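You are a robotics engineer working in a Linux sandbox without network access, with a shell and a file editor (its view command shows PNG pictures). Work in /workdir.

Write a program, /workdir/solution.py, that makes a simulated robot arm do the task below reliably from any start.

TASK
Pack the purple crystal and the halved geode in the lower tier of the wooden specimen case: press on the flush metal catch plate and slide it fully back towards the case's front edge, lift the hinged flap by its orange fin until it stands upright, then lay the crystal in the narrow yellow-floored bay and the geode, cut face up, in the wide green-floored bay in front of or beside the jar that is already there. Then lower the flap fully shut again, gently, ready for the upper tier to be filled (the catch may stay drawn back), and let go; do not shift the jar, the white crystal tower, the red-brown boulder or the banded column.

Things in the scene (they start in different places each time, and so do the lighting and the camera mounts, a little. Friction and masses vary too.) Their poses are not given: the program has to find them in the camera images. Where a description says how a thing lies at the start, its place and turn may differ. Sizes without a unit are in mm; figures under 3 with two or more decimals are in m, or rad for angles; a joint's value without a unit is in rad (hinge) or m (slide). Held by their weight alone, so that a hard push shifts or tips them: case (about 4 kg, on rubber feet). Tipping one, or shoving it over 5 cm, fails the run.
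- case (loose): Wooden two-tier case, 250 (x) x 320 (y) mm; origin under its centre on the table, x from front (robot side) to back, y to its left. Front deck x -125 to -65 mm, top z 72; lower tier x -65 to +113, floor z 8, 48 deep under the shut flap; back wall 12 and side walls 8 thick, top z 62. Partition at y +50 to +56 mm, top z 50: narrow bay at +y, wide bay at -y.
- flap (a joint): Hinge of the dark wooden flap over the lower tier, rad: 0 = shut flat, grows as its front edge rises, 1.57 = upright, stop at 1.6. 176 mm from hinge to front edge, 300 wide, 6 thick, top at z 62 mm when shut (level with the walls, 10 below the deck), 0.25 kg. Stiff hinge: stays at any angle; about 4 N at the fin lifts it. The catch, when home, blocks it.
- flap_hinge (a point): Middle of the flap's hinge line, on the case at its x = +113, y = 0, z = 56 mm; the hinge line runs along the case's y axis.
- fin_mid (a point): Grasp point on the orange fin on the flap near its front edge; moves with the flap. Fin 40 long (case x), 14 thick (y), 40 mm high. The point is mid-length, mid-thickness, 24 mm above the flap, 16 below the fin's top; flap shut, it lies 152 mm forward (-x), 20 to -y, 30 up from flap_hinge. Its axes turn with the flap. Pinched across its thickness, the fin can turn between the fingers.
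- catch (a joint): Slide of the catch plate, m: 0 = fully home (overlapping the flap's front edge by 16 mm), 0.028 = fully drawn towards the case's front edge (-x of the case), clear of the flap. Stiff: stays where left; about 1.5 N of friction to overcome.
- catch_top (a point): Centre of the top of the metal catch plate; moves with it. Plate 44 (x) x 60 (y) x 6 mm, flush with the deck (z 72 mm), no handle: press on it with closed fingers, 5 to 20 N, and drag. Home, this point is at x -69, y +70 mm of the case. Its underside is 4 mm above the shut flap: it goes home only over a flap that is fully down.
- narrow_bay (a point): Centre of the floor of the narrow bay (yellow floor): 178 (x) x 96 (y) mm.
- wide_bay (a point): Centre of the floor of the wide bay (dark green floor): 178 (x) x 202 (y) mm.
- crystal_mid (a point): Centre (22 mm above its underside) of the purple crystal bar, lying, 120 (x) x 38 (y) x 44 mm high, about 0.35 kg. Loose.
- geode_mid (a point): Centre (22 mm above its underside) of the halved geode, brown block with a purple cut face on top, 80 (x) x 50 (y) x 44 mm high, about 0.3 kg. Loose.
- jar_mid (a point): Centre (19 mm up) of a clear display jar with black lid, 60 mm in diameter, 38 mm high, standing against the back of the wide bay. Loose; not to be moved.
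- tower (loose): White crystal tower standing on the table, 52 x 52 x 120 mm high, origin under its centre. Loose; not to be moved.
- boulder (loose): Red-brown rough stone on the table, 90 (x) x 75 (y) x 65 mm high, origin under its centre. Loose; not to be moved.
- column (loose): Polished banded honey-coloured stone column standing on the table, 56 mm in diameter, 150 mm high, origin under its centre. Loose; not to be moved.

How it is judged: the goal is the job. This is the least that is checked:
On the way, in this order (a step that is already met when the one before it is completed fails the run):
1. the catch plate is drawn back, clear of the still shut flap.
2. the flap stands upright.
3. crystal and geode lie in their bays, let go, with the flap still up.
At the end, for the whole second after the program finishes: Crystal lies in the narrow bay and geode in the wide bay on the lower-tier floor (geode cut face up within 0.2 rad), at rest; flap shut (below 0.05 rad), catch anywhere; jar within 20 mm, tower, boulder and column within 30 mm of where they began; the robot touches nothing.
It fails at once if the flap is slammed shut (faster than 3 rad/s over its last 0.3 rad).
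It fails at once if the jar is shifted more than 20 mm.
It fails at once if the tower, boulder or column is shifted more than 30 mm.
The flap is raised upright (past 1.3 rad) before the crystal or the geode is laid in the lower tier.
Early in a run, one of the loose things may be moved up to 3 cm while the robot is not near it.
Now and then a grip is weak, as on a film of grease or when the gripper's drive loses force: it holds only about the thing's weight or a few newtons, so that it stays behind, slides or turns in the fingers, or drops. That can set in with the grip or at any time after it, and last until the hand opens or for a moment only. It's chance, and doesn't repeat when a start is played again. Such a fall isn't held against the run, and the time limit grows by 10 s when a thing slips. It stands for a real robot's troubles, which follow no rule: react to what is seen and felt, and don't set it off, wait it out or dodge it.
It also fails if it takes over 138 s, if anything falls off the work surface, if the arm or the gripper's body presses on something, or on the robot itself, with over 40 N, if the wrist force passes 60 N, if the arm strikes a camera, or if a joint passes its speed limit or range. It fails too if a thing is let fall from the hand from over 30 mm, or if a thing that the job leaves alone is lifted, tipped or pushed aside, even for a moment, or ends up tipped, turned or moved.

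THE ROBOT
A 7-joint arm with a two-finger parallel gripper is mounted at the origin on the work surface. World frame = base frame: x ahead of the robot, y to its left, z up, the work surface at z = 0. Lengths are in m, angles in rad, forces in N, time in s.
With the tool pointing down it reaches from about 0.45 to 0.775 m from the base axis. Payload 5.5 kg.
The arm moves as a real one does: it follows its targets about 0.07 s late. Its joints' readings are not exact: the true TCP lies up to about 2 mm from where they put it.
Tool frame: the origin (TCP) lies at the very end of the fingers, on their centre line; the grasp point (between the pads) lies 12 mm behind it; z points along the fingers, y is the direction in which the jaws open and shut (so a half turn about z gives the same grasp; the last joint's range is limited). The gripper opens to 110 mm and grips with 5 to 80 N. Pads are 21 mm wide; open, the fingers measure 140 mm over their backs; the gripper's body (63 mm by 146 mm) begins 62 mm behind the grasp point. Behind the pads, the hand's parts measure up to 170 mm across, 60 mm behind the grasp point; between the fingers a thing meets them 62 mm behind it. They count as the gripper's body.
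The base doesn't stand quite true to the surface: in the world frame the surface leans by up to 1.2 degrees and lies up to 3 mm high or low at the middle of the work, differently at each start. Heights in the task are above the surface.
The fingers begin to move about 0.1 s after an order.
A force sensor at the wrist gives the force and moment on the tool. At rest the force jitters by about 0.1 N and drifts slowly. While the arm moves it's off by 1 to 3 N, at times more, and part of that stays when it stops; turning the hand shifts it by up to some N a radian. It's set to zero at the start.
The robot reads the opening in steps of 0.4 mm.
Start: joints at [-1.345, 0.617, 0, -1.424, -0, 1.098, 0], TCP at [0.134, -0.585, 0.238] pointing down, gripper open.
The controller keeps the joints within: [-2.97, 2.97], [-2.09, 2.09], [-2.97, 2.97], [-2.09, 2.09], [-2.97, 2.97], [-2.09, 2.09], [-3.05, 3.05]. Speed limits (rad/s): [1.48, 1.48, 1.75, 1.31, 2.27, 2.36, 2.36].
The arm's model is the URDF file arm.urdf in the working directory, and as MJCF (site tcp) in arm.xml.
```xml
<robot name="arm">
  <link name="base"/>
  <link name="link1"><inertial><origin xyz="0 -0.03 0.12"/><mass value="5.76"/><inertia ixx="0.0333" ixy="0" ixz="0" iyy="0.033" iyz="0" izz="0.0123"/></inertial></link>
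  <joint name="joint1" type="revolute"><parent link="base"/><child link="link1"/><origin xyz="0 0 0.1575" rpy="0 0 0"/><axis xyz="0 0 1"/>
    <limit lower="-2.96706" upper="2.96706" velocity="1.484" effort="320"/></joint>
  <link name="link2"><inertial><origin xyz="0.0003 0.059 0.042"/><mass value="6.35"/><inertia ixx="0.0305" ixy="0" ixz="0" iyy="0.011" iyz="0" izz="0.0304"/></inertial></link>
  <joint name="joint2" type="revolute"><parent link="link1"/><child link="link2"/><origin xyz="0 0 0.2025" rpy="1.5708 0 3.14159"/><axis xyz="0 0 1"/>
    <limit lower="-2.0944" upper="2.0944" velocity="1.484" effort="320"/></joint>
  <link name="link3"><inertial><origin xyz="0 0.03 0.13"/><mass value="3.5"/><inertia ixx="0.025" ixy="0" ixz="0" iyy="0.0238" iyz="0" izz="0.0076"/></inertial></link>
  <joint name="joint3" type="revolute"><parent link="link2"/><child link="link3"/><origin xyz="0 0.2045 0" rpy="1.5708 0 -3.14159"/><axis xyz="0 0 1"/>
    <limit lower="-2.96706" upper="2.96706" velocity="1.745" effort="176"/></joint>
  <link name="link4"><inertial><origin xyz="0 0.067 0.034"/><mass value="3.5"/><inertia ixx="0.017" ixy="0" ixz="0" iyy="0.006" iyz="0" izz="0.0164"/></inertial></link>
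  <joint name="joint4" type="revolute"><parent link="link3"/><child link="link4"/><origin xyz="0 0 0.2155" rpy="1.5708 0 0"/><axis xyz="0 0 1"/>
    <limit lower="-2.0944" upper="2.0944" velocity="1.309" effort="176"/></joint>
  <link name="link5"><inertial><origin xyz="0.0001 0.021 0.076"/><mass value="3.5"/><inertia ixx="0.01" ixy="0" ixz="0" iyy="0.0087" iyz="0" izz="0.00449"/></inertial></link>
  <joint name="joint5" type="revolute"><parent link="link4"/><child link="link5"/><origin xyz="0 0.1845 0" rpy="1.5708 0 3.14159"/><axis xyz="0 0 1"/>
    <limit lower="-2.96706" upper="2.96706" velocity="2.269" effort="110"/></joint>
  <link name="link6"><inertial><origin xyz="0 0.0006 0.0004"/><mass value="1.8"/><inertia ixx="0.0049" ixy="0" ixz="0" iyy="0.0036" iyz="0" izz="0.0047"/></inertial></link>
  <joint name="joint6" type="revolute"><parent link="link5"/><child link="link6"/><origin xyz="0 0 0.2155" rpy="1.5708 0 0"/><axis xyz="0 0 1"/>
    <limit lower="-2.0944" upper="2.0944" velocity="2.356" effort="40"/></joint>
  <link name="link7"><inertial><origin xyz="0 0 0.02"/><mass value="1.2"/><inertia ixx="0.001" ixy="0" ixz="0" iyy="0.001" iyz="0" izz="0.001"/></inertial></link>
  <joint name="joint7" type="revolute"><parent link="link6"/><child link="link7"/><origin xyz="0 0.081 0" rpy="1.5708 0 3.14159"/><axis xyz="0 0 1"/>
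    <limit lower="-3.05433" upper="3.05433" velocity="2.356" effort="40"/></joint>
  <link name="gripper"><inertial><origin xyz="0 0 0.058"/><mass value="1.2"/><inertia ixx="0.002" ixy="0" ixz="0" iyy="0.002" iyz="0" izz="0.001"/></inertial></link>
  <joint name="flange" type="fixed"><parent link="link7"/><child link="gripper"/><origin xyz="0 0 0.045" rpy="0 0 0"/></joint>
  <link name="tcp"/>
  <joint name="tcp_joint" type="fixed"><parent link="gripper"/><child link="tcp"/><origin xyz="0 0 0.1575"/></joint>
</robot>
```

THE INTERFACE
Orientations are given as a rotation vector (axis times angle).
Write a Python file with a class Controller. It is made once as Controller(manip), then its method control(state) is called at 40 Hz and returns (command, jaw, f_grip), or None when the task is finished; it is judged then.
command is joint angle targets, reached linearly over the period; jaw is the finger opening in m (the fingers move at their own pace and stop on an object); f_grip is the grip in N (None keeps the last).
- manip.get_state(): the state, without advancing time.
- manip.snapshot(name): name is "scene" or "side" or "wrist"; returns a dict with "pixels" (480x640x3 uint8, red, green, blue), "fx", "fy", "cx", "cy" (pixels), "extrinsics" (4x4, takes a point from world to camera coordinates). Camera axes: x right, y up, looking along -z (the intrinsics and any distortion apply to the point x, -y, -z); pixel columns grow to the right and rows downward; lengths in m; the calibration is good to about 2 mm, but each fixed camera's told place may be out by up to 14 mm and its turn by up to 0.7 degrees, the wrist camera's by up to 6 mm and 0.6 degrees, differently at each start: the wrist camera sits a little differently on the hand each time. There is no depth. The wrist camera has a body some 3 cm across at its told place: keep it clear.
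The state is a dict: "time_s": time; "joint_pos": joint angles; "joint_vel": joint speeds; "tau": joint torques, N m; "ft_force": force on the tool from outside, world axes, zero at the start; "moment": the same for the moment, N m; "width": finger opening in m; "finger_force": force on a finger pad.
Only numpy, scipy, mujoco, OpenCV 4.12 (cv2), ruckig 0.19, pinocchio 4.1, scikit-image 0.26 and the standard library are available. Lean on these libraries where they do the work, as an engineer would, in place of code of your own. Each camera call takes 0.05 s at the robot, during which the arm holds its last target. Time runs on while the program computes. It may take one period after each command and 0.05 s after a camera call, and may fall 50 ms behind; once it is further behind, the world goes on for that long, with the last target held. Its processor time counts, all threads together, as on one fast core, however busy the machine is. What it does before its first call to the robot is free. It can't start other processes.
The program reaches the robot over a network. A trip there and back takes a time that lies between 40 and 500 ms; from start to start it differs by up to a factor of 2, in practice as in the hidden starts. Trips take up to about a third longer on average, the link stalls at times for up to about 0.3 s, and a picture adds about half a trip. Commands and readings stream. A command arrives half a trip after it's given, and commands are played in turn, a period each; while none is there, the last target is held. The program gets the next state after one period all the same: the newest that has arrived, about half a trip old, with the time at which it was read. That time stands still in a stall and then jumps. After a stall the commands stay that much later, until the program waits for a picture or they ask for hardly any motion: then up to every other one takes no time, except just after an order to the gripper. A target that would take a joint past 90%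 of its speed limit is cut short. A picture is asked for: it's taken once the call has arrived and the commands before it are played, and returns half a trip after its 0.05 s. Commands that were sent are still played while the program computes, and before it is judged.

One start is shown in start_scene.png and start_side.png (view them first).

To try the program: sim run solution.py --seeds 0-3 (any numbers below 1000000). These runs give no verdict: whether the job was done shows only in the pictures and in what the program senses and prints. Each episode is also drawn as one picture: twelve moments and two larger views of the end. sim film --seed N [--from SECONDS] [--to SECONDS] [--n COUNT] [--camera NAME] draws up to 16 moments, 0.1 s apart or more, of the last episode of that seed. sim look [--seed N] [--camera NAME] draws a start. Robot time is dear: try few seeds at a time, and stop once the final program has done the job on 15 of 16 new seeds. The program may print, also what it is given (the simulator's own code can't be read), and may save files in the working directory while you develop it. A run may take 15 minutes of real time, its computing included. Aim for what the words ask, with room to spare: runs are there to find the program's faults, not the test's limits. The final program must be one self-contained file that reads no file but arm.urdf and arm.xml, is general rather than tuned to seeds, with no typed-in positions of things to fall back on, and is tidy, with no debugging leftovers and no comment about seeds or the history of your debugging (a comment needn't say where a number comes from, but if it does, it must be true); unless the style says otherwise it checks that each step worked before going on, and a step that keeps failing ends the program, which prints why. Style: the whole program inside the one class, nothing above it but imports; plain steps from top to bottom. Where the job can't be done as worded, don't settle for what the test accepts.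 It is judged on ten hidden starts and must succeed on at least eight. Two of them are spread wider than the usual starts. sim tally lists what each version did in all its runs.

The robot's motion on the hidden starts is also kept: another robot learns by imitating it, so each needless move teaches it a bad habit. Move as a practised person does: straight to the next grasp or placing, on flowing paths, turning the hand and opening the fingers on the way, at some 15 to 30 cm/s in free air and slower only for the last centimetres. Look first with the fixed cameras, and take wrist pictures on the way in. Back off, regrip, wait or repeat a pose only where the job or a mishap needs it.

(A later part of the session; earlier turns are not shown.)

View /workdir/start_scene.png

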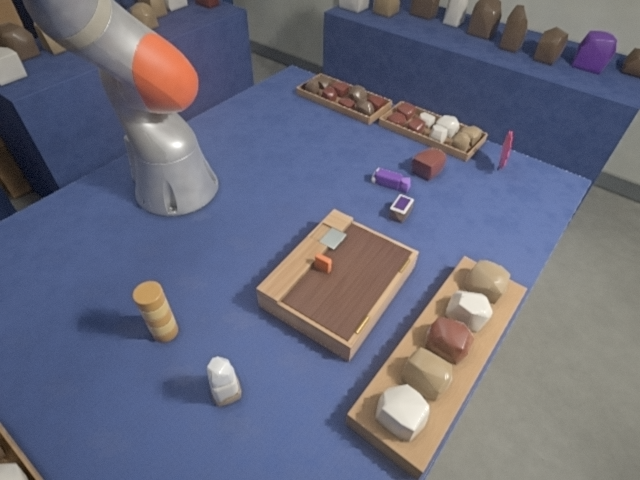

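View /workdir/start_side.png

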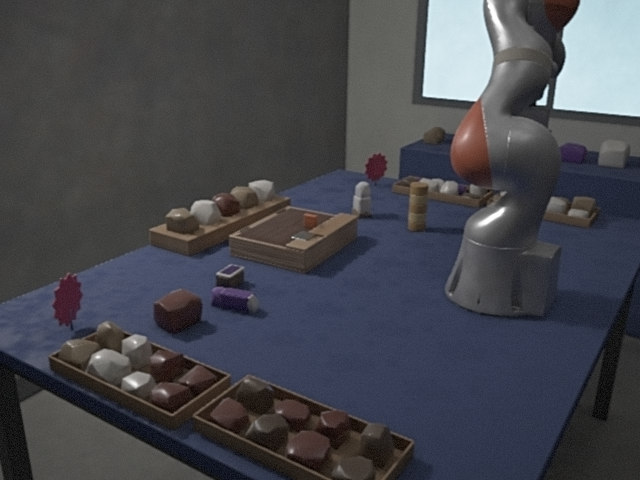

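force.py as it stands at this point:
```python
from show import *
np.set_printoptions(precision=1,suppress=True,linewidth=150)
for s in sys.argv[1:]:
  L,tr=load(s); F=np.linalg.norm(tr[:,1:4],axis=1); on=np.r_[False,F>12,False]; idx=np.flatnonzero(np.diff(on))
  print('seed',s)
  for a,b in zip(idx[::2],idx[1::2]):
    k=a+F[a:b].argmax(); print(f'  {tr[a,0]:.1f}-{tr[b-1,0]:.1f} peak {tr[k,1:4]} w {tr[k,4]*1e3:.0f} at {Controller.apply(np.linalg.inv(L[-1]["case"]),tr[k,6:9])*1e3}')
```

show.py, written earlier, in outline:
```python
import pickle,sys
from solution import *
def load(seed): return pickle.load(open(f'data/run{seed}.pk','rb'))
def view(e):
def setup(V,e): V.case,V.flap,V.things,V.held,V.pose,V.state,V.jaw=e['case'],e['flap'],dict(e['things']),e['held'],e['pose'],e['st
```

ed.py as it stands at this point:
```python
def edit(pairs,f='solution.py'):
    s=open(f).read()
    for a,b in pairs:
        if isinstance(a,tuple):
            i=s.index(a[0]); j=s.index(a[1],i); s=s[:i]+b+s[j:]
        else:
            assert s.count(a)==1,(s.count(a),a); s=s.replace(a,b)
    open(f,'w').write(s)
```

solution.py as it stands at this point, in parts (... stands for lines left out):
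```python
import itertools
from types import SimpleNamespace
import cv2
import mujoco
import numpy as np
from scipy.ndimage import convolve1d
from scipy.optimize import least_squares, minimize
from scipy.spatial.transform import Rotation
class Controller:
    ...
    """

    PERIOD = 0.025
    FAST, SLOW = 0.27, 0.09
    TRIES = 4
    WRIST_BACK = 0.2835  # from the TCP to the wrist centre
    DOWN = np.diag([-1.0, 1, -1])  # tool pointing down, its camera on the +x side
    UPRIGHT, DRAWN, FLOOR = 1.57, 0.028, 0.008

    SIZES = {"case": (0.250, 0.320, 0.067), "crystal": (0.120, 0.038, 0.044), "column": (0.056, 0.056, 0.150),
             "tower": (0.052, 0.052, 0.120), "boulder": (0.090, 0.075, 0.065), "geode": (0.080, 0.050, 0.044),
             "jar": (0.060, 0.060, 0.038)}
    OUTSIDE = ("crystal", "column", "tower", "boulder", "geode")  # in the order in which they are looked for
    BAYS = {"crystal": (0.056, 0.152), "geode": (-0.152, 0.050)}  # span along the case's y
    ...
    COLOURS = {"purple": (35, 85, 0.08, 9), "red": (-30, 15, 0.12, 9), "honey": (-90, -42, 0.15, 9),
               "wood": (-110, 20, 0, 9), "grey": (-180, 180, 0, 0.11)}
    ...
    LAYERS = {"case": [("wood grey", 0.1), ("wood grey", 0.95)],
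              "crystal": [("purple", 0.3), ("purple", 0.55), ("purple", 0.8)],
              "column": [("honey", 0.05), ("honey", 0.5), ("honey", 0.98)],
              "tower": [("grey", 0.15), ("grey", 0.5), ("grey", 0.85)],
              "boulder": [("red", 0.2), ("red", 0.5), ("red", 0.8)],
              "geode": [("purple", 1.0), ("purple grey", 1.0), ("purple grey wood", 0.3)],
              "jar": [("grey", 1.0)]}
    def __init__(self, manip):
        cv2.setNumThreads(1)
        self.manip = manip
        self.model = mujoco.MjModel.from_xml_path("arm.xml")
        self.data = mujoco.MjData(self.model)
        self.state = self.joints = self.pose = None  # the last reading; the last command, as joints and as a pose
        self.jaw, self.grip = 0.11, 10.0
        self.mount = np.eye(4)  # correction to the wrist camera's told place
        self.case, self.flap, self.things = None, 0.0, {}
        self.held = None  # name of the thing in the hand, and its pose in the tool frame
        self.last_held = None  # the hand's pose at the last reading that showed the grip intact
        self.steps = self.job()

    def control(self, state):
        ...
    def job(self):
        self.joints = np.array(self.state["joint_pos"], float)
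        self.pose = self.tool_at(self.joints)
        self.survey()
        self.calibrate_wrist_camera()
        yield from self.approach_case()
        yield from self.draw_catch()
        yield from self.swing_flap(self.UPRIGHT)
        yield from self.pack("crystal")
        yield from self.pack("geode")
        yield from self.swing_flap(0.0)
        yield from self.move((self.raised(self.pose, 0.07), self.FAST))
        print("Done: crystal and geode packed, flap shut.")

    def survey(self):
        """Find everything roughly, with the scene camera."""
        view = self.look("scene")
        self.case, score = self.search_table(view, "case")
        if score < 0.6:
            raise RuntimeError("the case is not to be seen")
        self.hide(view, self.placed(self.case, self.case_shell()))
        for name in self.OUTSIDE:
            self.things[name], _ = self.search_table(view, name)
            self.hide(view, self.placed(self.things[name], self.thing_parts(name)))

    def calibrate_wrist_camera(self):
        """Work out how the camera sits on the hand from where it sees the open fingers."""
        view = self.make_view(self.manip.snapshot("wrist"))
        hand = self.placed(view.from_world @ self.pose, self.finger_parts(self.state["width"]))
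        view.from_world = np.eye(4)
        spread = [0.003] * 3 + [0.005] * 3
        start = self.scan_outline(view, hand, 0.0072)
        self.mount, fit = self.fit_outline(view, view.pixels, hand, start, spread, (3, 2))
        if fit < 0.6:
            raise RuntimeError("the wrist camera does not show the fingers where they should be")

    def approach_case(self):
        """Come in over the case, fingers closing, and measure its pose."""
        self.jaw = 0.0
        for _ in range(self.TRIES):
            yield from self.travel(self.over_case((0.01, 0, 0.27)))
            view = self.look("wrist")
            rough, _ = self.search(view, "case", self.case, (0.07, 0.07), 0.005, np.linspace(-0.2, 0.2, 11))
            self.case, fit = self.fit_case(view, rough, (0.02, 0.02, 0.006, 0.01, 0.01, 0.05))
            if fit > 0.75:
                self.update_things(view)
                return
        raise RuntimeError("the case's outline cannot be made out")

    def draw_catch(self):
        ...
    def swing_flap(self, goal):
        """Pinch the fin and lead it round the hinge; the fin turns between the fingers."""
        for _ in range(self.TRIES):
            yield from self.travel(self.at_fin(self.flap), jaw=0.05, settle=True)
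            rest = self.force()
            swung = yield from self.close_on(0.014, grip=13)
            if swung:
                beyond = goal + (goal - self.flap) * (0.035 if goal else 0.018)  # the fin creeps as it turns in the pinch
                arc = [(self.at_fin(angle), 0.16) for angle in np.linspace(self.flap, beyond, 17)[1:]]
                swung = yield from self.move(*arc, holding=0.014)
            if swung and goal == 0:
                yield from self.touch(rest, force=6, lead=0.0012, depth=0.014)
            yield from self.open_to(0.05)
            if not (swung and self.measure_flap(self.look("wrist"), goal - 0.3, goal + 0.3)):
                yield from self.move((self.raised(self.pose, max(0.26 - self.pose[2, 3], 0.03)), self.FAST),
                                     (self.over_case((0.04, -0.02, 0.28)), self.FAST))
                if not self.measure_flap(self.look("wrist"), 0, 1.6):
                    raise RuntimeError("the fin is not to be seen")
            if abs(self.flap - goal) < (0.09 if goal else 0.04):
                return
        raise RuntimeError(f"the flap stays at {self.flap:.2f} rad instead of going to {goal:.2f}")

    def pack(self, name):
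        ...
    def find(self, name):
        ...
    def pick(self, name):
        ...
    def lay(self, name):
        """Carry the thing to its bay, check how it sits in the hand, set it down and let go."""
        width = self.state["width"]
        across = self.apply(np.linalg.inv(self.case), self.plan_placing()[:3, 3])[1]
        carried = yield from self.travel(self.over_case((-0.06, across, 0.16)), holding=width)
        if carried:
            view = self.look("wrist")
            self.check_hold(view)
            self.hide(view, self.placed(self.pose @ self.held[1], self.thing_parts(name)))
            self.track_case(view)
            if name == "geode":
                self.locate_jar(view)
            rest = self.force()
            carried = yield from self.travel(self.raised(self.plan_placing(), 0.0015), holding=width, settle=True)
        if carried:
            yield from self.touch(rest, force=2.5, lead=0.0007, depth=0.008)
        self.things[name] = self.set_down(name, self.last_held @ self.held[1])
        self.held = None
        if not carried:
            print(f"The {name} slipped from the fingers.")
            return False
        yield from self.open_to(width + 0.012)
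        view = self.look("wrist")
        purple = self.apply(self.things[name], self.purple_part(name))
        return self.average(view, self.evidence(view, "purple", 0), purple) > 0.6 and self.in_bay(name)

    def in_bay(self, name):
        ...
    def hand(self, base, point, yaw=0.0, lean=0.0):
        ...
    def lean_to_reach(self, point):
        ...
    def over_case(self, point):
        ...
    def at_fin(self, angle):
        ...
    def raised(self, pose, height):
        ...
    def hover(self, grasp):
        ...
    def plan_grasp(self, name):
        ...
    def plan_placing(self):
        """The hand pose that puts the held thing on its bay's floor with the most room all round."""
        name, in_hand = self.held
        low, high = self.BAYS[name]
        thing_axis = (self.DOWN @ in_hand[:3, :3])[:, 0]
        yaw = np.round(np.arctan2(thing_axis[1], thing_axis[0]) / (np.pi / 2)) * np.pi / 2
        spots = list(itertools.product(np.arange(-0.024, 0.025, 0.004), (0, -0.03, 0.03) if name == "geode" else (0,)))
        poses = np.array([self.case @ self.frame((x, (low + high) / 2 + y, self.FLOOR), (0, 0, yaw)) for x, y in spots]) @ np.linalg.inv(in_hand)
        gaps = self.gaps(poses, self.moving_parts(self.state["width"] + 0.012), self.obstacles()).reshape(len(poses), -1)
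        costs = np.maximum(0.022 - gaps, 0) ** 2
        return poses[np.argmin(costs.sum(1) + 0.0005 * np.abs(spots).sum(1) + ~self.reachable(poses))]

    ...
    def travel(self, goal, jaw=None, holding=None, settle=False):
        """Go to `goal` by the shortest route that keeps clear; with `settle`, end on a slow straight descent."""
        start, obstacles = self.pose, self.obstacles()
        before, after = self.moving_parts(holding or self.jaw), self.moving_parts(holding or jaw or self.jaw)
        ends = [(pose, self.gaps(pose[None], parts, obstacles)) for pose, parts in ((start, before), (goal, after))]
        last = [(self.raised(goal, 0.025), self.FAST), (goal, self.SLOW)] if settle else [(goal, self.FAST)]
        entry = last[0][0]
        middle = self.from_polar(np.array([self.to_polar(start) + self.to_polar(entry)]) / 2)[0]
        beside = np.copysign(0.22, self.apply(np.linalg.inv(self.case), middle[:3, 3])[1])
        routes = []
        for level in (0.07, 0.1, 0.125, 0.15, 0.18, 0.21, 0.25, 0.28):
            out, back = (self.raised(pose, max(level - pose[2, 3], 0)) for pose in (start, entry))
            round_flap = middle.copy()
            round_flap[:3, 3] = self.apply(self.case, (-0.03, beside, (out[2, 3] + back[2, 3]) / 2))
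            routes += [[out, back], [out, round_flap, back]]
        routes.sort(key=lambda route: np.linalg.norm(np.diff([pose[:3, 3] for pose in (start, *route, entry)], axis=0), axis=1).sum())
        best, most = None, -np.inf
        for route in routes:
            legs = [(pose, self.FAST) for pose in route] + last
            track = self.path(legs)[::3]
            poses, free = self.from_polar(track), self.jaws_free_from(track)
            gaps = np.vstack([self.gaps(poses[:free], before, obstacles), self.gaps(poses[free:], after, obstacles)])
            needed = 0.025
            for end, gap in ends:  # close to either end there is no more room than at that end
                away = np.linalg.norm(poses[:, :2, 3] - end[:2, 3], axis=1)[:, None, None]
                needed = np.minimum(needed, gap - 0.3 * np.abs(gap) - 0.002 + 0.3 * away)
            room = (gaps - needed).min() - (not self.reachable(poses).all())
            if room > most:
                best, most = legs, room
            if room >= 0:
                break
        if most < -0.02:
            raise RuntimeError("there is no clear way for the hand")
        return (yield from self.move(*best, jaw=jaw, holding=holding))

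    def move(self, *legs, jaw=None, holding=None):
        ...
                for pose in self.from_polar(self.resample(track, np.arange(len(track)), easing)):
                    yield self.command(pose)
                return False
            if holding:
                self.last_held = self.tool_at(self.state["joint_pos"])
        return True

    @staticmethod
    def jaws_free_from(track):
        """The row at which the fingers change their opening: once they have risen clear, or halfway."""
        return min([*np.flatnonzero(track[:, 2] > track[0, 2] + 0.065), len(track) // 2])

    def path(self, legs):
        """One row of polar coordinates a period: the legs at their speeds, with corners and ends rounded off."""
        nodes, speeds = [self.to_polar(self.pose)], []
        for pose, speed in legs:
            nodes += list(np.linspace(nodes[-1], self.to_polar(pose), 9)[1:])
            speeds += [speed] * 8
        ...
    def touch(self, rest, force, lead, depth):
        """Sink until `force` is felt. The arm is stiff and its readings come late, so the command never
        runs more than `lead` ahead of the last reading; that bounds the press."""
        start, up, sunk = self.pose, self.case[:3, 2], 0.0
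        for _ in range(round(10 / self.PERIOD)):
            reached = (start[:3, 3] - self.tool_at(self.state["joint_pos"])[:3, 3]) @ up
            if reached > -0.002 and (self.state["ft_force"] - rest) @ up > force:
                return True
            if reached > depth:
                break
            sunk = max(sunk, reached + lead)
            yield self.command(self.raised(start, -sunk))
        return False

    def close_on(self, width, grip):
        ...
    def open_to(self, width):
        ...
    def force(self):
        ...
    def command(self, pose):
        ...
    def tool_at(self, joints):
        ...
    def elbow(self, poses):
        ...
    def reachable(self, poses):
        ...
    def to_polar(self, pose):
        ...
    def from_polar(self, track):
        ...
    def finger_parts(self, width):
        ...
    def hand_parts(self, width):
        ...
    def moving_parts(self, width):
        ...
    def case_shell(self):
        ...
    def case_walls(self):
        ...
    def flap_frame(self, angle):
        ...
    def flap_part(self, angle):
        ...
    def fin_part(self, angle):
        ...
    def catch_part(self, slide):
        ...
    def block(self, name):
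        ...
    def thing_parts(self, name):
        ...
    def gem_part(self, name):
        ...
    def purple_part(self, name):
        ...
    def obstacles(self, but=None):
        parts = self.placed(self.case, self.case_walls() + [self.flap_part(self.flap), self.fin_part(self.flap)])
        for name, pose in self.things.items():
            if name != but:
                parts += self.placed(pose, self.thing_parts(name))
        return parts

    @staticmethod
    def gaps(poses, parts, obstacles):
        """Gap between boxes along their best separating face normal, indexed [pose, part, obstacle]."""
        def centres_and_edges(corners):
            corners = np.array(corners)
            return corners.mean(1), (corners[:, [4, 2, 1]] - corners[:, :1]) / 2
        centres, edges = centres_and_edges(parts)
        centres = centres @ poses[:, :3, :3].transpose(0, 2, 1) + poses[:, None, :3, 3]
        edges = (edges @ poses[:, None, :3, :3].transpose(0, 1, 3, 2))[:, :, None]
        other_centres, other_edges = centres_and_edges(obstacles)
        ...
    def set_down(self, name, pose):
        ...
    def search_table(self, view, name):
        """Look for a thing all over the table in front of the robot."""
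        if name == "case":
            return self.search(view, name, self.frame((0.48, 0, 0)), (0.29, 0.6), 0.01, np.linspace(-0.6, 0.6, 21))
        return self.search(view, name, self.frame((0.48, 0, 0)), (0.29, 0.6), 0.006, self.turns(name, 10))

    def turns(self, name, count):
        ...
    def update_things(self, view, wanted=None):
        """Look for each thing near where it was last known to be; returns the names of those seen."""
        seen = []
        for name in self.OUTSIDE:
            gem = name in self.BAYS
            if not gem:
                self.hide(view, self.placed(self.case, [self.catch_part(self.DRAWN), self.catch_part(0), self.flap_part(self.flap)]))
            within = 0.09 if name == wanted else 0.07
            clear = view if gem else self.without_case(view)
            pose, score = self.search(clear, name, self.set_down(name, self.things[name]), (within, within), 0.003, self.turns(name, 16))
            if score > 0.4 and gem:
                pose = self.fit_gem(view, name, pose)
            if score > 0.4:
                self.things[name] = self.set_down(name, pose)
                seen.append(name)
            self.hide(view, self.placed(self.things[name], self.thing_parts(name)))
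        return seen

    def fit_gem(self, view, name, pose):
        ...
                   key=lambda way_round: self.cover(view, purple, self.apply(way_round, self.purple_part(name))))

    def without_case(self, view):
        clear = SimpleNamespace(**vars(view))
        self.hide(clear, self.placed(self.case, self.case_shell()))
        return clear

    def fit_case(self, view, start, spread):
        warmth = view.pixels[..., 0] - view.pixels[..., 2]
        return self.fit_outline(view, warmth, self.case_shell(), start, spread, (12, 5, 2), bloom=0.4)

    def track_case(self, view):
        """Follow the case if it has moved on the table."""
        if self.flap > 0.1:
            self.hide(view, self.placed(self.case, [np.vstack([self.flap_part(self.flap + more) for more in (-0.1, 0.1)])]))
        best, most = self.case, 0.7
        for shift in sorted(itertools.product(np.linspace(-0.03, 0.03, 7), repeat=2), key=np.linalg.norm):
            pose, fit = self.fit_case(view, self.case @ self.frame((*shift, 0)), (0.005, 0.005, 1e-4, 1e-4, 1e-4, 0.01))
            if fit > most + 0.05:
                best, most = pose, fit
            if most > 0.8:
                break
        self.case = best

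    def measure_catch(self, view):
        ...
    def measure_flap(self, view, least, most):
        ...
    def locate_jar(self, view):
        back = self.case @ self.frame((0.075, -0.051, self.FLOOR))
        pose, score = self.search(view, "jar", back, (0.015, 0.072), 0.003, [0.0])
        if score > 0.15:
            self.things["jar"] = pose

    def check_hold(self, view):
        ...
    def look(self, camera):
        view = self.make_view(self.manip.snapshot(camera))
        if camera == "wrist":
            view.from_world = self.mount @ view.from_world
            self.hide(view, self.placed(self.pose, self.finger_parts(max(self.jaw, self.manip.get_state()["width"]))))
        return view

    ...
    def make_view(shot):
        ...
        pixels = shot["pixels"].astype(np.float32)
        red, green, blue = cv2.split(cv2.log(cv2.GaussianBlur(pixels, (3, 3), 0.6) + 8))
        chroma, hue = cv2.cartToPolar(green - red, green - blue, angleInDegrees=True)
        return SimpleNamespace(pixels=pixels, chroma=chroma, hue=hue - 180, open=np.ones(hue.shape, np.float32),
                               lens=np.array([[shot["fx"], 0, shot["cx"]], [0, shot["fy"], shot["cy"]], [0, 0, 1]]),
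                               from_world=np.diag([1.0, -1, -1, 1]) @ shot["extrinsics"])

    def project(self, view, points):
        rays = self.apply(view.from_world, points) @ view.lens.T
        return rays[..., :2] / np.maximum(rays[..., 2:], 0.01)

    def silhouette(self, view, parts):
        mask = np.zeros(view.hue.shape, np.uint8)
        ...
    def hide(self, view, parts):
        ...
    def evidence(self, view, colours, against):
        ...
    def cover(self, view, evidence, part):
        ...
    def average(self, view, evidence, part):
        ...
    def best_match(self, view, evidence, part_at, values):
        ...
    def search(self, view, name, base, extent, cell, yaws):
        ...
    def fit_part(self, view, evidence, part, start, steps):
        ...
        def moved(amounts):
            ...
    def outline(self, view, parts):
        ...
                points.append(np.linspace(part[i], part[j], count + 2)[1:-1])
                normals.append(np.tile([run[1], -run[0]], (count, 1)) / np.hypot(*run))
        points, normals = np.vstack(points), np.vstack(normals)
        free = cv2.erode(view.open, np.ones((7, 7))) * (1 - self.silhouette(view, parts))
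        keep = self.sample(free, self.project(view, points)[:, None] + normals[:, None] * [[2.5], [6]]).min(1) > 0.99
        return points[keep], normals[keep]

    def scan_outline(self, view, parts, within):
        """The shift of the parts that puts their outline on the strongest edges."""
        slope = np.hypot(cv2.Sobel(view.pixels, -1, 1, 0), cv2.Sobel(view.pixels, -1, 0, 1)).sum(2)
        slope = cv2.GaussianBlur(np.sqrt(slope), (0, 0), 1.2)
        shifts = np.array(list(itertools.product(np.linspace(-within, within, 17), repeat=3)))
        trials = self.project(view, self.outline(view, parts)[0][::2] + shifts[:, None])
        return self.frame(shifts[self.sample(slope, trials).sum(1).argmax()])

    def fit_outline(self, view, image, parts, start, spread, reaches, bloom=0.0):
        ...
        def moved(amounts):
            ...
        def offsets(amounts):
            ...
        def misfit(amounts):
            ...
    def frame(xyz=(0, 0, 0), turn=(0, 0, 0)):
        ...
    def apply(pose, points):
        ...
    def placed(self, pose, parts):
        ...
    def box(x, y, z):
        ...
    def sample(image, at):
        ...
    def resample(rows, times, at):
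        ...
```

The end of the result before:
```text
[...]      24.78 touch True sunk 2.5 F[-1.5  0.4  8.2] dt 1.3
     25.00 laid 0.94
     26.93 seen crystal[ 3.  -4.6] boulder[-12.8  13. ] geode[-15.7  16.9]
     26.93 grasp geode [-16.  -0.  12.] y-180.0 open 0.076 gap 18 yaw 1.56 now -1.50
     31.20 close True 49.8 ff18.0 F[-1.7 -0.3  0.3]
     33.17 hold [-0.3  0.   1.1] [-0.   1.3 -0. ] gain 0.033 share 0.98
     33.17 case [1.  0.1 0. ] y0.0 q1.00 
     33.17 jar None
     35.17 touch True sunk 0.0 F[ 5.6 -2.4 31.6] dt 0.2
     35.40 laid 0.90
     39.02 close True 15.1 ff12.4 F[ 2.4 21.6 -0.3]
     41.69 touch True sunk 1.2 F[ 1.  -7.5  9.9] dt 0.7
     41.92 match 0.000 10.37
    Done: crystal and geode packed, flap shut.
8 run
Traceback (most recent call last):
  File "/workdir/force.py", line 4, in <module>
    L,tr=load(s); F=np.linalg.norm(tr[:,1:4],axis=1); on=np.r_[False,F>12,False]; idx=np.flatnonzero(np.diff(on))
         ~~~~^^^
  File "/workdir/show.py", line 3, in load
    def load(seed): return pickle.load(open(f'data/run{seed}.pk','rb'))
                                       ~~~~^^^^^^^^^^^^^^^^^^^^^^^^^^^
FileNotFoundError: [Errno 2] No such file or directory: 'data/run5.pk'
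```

```bash
cd /workdir; sim film --seed 5 --from 36 --to 40.1 --n 16 --camera wrist; python3 force.py 6 7 8 9 10 11 12; python3 show.py 12 26 42; python3 -c "
from show import *
np.set_printoptions(precision=3,suppress=True,linewidth=150)
L,tr=load(10)
for a,b in((33.6,34.3),(38,38.8),(42.3,43.2)): print(tr[(tr[:,0]>a)&(tr[:,0]<b)][::2,:9])"
```

View /workdir/m0.png

```text
picture: /workdir/pics/part_1_5.png
seed 6
  7.7-7.9 peak [-1.9 -0.5 15.3] w 0 at [-67.3  70.2  71.9]
  34.5-34.6 peak [-4.9  0.6 17.4] w 50 at [-16.  -81.   19.4]
  41.3-41.4 peak [-3.4 -0.8 16.1] w 14 at [-39.6 -20.1  68.6]
seed 7
  7.7-8.8 peak [-2.1 -2.4 17.7] w 0 at [-66.9  70.1  72.1]
  8.9-9.0 peak [ 8.2 -0.7  9.4] w 0 at [-96.1  70.3  72.1]
  24.1-24.2 peak [-3.1 -1.7 11.8] w 38 at [ 11.3 103.8  19.3]
  24.2-24.2 peak [-3.2 -1.6 11.6] w 38 at [ 11.3 103.8  19.3]
  34.1-34.2 peak [-4.8 -0.9 19.2] w 50 at [ -3.8 -81.   18.4]
  40.2-40.4 peak [-4.1 -1.8 24.5] w 14 at [-39.4 -20.   69.1]
seed 8
  8.1-8.2 peak [-0.7  0.5 12.2] w 0 at [-67.1  70.1  72.6]
  8.3-9.5 peak [-0.3  0.7 16. ] w 0 at [-66.9  70.1  72.5]
  42.6-42.8 peak [-2.6  0.3 19.7] w 50 at [-15.9 -21.   18.8]
seed 9
  8.8-10.0 peak [-1.4 -0.8 18.1] w 0 at [-67.4  70.4  71.5]
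  10.2-10.3 peak [8.8 0.6 8.6] w 0 at [-96.3  70.5  71.6]
  15.1-15.1 peak [-5.4 10.8  1. ] w 14 at [105.4 -19.6 198. ]
  27.4-27.5 peak [-4.4 -0.6 12.7] w 38 at [  6.9 103.8  20. ]
  38.8-39.0 peak [-7.   0.1 21.2] w 50 at [ -0.  -81.   20.3]
  45.9-46.1 peak [-1.3 -5.8 14.3] w 14 at [-39.5 -20.4  68.9]
seed 10
  8.3-9.2 peak [-1.4 -1.4 15.1] w 0 at [-67.2  70.3  71.9]
  26.8-27.0 peak [-3.9 -1.5 16.6] w 38 at [ 11.  103.5  19.3]
  53.3-53.5 peak [-0.2 -3.9 16.2] w 14 at [-39.4 -20.2  70. ]
seed 11
  7.1-8.4 peak [-1.7 -1.8 17.3] w 0 at [-66.9  70.   72.4]
  23.8-23.9 peak [-3.7 -2.1 16.9] w 38 at [ 11.4 103.8  18.6]
  34.6-34.8 peak [-5.4 -0.5 21.5] w 50 at [ -4.  -81.   17.9]
  40.9-41.1 peak [-2.8  5.4 27.2] w 14 at [-39.4 -19.6  69. ]
seed 12
  7.8-9.0 peak [ 9.8 -5.1 12.5] w 0 at [-92.9  71.8  72.5]
  11.5-11.5 peak [ 1.  17.6 -1.5] w 15 at [-39.8 -19.5  74. ]
  13.1-13.2 peak [-7.2 10.8 -0.1] w 14 at [ 68.1 -18.9 191.8]
  13.3-13.6 peak [-3.5 12.8  2.6] w 14 at [106.7 -18.7 198.1]
  24.8-25.0 peak [-5.3 -1.1 22.4] w 38 at [ 11.  103.9  19.4]
  35.1-35.4 peak [ 1.4 -1.7 30.5] w 50 at [-11.7 -51.   25.3]
  39.0-39.0 peak [ 2.4 21.6 -0.3] w 15 at [142.9 -19.9 196. ]
  41.7-41.9 peak [-3.4 -7.3 24. ] w 14 at [-39.7 -20.3  68.8]
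[[33.617 -0.208 -0.442  0.41   0.08  13.518  0.517 -0.396  0.01 ]
 [33.675 -0.246 -0.428  0.125  0.08  13.517  0.517 -0.396  0.01 ]
 [33.692 -0.113 -0.398  0.003  0.08  13.517  0.517 -0.396  0.01 ]
 [33.742 -0.141 -0.397 -1.533  0.08  13.517  0.517 -0.396  0.01 ]
 [33.8   -0.032 -0.403 -2.758  0.08  13.517  0.517 -0.396  0.011]
 [33.875  0.482 -0.424 -4.866  0.08  13.517  0.517 -0.396  0.016]
 [33.9    0.247  0.009 -4.887  0.08  13.517  0.517 -0.396  0.019]
 [33.983  0.272  0.355 -2.699  0.08  13.514  0.517 -0.396  0.034]
 [34.008  0.866  0.166 -3.355  0.08  13.47   0.517 -0.396  0.04 ]
 [34.058  0.521 -1.229 -0.509  0.044  0.     0.518 -0.396  0.052]
 [34.133  0.038 -1.304  1.006  0.009  0.     0.518 -0.396  0.073]
 [34.183 -1.011 -0.268  1.008  0.003  0.     0.518 -0.396  0.086]
 [34.233 -1.031  0.765  0.661  0.001  0.     0.518 -0.396  0.1  ]
 [34.258 -0.133 -0.211  0.397  0.001  0.     0.518 -0.396  0.106]]
[[38.025 -0.314 -0.201  0.136  0.08  17.998  0.516 -0.397  0.01 ]
 [38.05  -0.266 -0.097  0.203  0.08  17.998  0.516 -0.397  0.01 ]
 [38.117  0.188 -0.13  -0.492  0.08  17.999  0.516 -0.397  0.01 ]
 [38.192  0.219 -0.429 -3.026  0.08  18.     0.516 -0.397  0.011]
 [38.233  0.602 -0.273 -3.636  0.08  18.     0.516 -0.397  0.012]
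 [38.283 -0.199 -0.487 -4.674  0.08  18.     0.516 -0.397  0.016]
 [38.333 -0.101 -0.529 -4.457  0.08  17.999  0.516 -0.397  0.023]
 [38.358 -0.004 -0.393 -3.293  0.08  17.998  0.516 -0.397  0.027]
 [38.433 -0.791 -1.739 -0.615  0.072  0.     0.516 -0.397  0.044]
 [38.467 -0.694 -0.306  0.2    0.044  0.     0.517 -0.398  0.052]
 [38.517 -0.629 -0.197 -0.186  0.015  0.     0.517 -0.398  0.066]
 [38.583  0.362 -0.005  0.314  0.004  0.     0.517 -0.398  0.084]
 [38.617  0.44  -0.871  0.226  0.002  0.     0.517 -0.398  0.093]
 [38.667  0.184 -0.282 -0.883  0.001  0.     0.518 -0.398  0.106]
 [38.717  0.57  -0.795 -0.551  0.     0.     0.518 -0.398  0.12 ]
 [38.783 -0.877 -0.972  0.549  0.     0.     0.518 -0.398  0.138]]
[[42.317 -0.21  -0.546  0.138  0.08  17.996  0.515 -0.398  0.01 ]
 [42.367 -0.191 -0.425  0.004  0.08  17.996  0.515 -0.398  0.01 ]
 [42.4   -0.176 -0.528 -0.716  0.08  17.996  0.515 -0.398  0.01 ]
 [42.458 -0.244 -0.542 -4.12   0.08  17.994  0.515 -0.398  0.01 ]
 [42.517 -0.378 -0.284 -5.009  0.08  17.994  0.514 -0.398  0.011]
 [42.558 -0.395 -0.832 -6.107  0.08  17.994  0.514 -0.398  0.013]
 [42.6    0.149 -0.818 -7.214  0.08  17.994  0.514 -0.398  0.017]
 [42.667 -0.734 -0.317 -7.549  0.08  17.994  0.515 -0.398  0.027]
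 [42.708  0.753 -0.834 -5.779  0.08  17.994  0.515 -0.398  0.036]
 [42.758 -0.311 -0.154 -4.715  0.08  17.994  0.515 -0.398  0.048]
 [42.808  0.196  0.454 -3.617  0.08  17.994  0.515 -0.398  0.061]
 [42.833 -0.354 -0.813 -3.994  0.08  17.994  0.515 -0.398  0.068]
 [42.908 -0.089 -0.365 -4.31   0.08  17.994  0.516 -0.399  0.088]
 [42.942 -1.511 -0.026 -3.96   0.08  17.994  0.516 -0.399  0.097]
 [42.992 -0.634  0.18  -3.112  0.08  17.994  0.516 -0.399  0.111]
 [43.058 -0.764 -0.42  -3.279  0.08  17.994  0.516 -0.399  0.129]
 [43.092 -0.667 -0.952 -3.442  0.08  17.994  0.517 -0.399  0.138]
 [43.15  -0.147 -1.973 -1.448  0.08  17.994  0.517 -0.398  0.152]]
```

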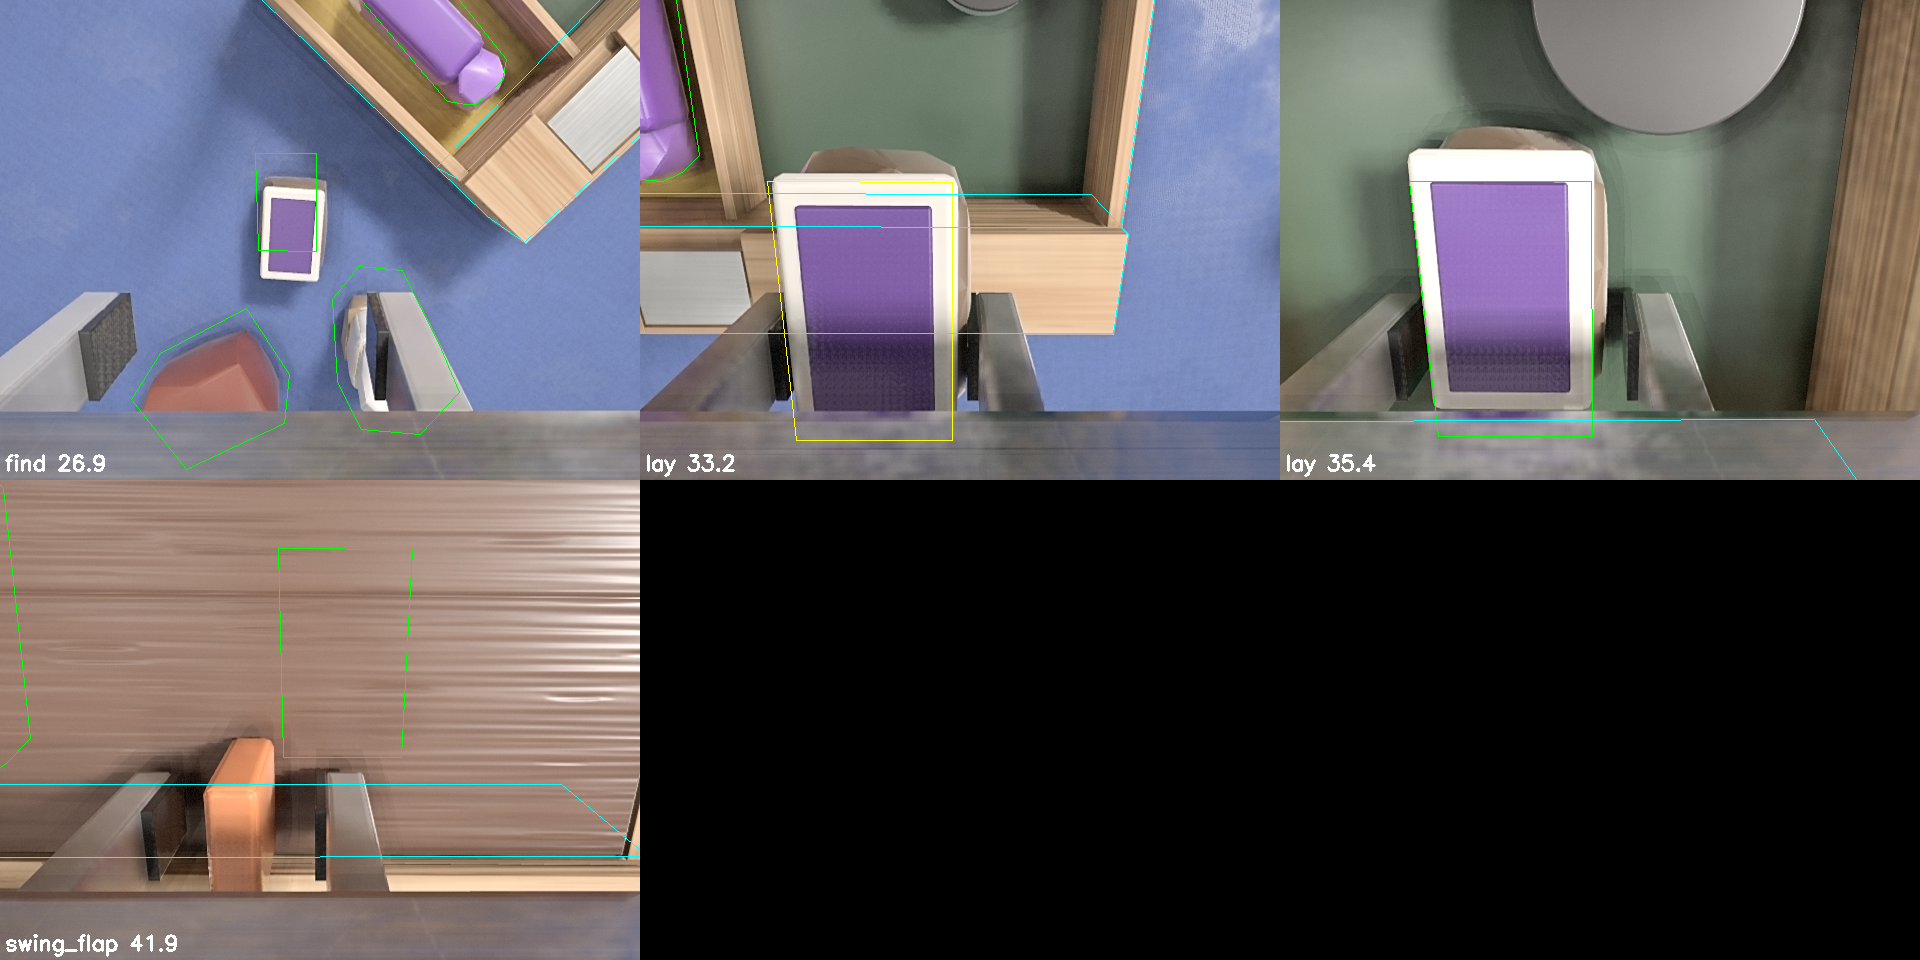

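View /workdir/pics/part_1_5.png

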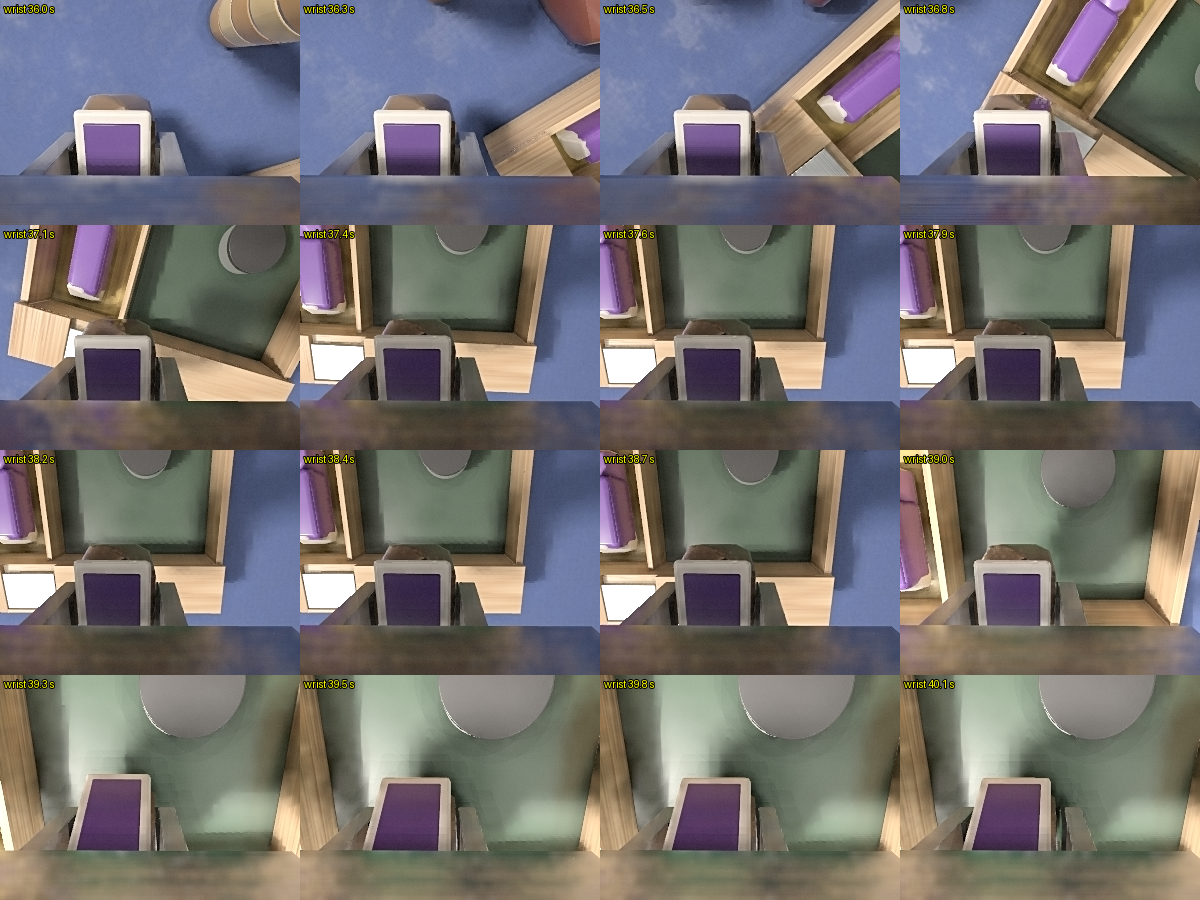

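```bash
cd /workdir; cat > e4.py <<'E'
from ed import edit
edit([
("        self.mount = np.eye(4)  # correction to the wrist camera's told place\n","        self.mounts = dict.fromkeys((\"scene\", \"side\", \"wrist\"), np.eye(4))  # corrections to the cameras' told places\n"),
("        self.held = None  # name","        self.seen_close = set()  # the things that the wrist camera has measured\n        self.held = None  # name"),
('''        self.survey()
        self.calibrate_wrist_camera()
        yield from self.approach_case()
''','''        scene = self.look("scene")
        self.spot_case(scene)
        self.calibrate_wrist_camera()
        close_up = yield from self.approach_case()
        self.spot_things(scene)
        self.update_things(close_up)
'''),
(('''    def survey''','''    def calibrate_wrist'''),'''    def spot_case(self, scene):
        self.case, score = self.search(scene, "case", self.frame((self.AHEAD, 0, 0)), self.EXTENT, 0.01, np.linspace(-0.6, 0.6, 21))
        if score < 0.6:
            raise RuntimeError("the case is not to be seen")

    def spot_things(self, scene):
        """Line the scene camera up on the measured case, then find the other things in its picture."""
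        self.mounts["scene"], _ = self.fit_camera(scene, self.warmth(scene), self.placed(self.case, self.case_shell()), 0.008)
        scene.from_world = self.mounts["scene"] @ scene.from_world
        self.hide(scene, self.placed(self.case, self.case_shell()))
        for name in self.OUTSIDE:
            self.things[name], _ = self.search_table(scene, name)
            self.hide(scene, self.placed(self.things[name], self.thing_parts(name)))

'''),
(('''        hand = self.placed(view.from_world @ self.pose''','''        if fit < 0.6:'''),'''        fingers = self.placed(self.pose, self.finger_parts(self.state["width"]))
        self.mounts["wrist"], fit = self.fit_camera(view, view.pixels, fingers, 0.003)
'''),
('''                self.update_things(view)
                return
''','''                return view
'''),
("    UPRIGHT, DRAWN","    AHEAD, EXTENT = 0.48, (0.29, 0.6)  # middle and half size of the stretch of table that is searched\n    UPRIGHT, DRAWN"),
(('''        if name == "case":
            return self.search(view''','''    def turns'''),'''        x, y, _ = self.apply(np.linalg.inv(self.case), (self.AHEAD, 0, 0))
        middle = self.case @ self.frame((x, y, 0), (0, 0, -np.arctan2(self.case[1, 0], self.case[0, 0])))
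        return self.search(view, name, middle, self.EXTENT, 0.006, self.turns(name, 10))

'''),
('''        if camera == "wrist":
            view.from_world = self.mount @ view.from_world
''','''        view.from_world = self.mounts[camera] @ view.from_world
        if camera == "wrist":
'''),
('''    def fit_case(self, view, start, spread):
        warmth = view.pixels[..., 0] - view.pixels[..., 2]
        return self.fit_outline(view, warmth,''','''    def fit_camera(self, view, image, parts, spread):
        """The correction to a camera's place that lays the outline of known parts on the edges in its picture."""
        own = SimpleNamespace(**{**vars(view), "from_world": np.eye(4)})
        parts = self.placed(view.from_world, parts)
        start = self.scan_outline(own, image, parts, 2.5 * spread)
        return self.fit_outline(own, image, parts, start, [spread] * 3 + [0.005] * 3, (3, 3, 2))

    def fit_case(self, view, start, spread):
        return self.fit_outline(view, self.warmth(view),'''),
("def scan_outline(self, view, parts, within)","def scan_outline(self, view, image, parts, within)"),
("np.hypot(cv2.Sobel(view.pixels, -1, 1, 0), cv2.Sobel(view.pixels, -1, 0, 1)).sum(2)","np.atleast_3d(np.hypot(cv2.Sobel(image, -1, 1, 0), cv2.Sobel(image, -1, 0, 1))).sum(2)"),
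('''    def project(''','''    @staticmethod
    def warmth(view):
        return view.pixels[..., 0] - view.pixels[..., 2]

    def project('''),
("        self.case = best\n","        if np.abs(self.apply(best, self.block(\"case\")) - self.apply(self.case, self.block(\"case\"))).max() > 0.0025:\n            self.case = best\n"),
('''        back = self.case @ self.frame((0.075, -0.051, self.FLOOR))
        pose, score = self.search(view, "jar", back, (0.015, 0.072), 0.003, [0.0])
        if score > 0.15:
''','''        """Find where along the back of the wide bay the jar's lid is."""
        back = self.case @ self.frame((0.075, -0.051, self.FLOOR))
        pose, score = self.search(view, "jar", back, (0, 0.072), 0.003, [0.0])
        if score > 0.1:
'''),
('''        parts = self.placed(self.case, self.case_walls() + [self.flap_part(self.flap), self.fin_part(self.flap)])
''','''        parts = self.placed(self.case, self.case_walls() + [self.flap_part(self.flap), self.fin_part(self.flap)])
        if "jar" not in self.things:  # it could be anywhere along the back of the wide bay
            parts.append(self.apply(self.case, self.box((0.045, 0.113), (-0.152, 0.05), (0, 0.046))))
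'''),
('''self.obstacles()).reshape(len(poses), -1)''','''self.obstacles()).min(2)'''),
("np.arange(-0.024, 0.025, 0.004)","np.arange(-0.012, 0.025, 0.002)"),
("gap - 0.3 * np.abs(gap) - 0.002 + 0.3 * away","gap - 0.2 * np.abs(gap) - 0.0015 + 0.5 * away"),
("self.raised(self.plan_placing(), 0.0015)","self.raised(self.plan_placing(), 0.001)"),
("force=6, lead=0.0012,","force=6, lead=0.0009,"),
('''            if reached > -0.002 and (self.state["ft_force"] - rest) @ up > force:
                return True
''','''            felt = (self.state["ft_force"] - rest) @ up
            if reached > -0.002 and felt > force:
                if felt > 18:  # it came early: ease off
                    yield from self.move((self.raised(self.pose, (felt - 10) / self.STIFFNESS), self.SLOW))
                return True
'''),
("    TRIES = 4\n","    TRIES = 4\n    STIFFNESS = 25000  # of the arm against something hard, N/m\n"),
("                seen.append(name)\n","                seen.append(name)\n                self.seen_close.add(name)\n"),
])
E
python3 e4.py; cat > t12.py <<'E'
from show import *
np.set_printoptions(precision=0,suppress=True,linewidth=150)
for s in sys.argv[1:]:
  V=Controller(None); L,tr=load(s); V.case=L[2]['case']; v=view(L[0]); V.spot_things(v); out=''; 
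  q=V.fit_camera(view(L[0]),V.warmth(v),V.placed(V.case,V.case_shell()),.008)[1]
  done=set()
  for e in L:
    if e['tag'] in('find','approach_case'):
      V.flap=e['flap']; old=dict(V.things)
      for n in V.update_things(view(e)):
        if n not in done and not(n=='crystal' and e['t']>24): out+=f" {n}@{e['t']:.0f}{(V.things[n]-old[n])[:2,3]*1e3}"
        done.add(n)
    if e['tag']=='lay' and e['held'] and e['held'][0]=='geode':
      v=view(e); V.hide(v,V.placed(e['pose']@e['held'][1],V.thing_parts('geode'))); V.locate_jar(v); out+=f" jar {V.apply(np.linalg.inv(V.case),V.things['jar'][:3,3])[1]*1e3:.0f}" if 'jar' in V.things else ' nojar'
  print(s,f'q{q:.2f}',out)
E
python3 t12.py 0 1 2 3 4 6 7 8 9 10 11 12 14
```

```text
0 q0.99  geode@5[2. 1.] crystal@18[20. 15.] column@18[ 6. -3.] tower@27[ -0. -15.] boulder@27[-16.   1.] jar -0
1 q1.00  crystal@4[ 4. -6.] boulder@4[ 4. 11.] tower@33[ 6. -3.] geode@33[1. 6.] jar -63
2 q1.00  column@4[3. 3.] boulder@4[ 1. -8.] crystal@17[ 3. -4.] geode@17[10. 28.] tower@29[-0. -6.] jar -18
3 q1.00  tower@4[0. 0.] geode@4[-4.  1.] crystal@18[-13. -15.] boulder@18[11. -5.] jar -57
4 q1.00  boulder@4[-8.  6.] crystal@22[-13.  13.] geode@22[ 1. 10.] column@33[ 6. -3.] jar -69
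6 q1.00  crystal@4[8. 8.] boulder@17[ 12. -27.] geode@17[-2.  3.] jar -36
7 q1.00  crystal@5[ -1. -17.] geode@17[19. 10.] jar -3
8 q1.00  tower@4[ 0. -6.] boulder@4[10. -7.] crystal@18[19. -9.] geode@18[-7. 13.] column@23[ 0. -9.] jar -66
9 q0.94  boulder@5[  6. -24.] crystal@19[-10.  17.] tower@19[-18.   6.] column@30[27.  9.] geode@30[-5. -1.] jar -3
10 q0.99  crystal@18[-9. -7.] column@18[ 3. -9.] boulder@18[  7. -42.] tower@30[ 3. -6.] geode@30[-11.   6.] jar -99
11 q0.97  crystal@16[  5. -12.] geode@16[2. 7.] column@26[-0. -9.] jar 6
12 q1.00  crystal@17[34.  2.] boulder@27[ 1. -4.] geode@27[-3.  6.] nojar
14 q1.00  crystal@20[4. 3.] boulder@20[-9. -8.] geode@20[-15.   9.] jar -48
```

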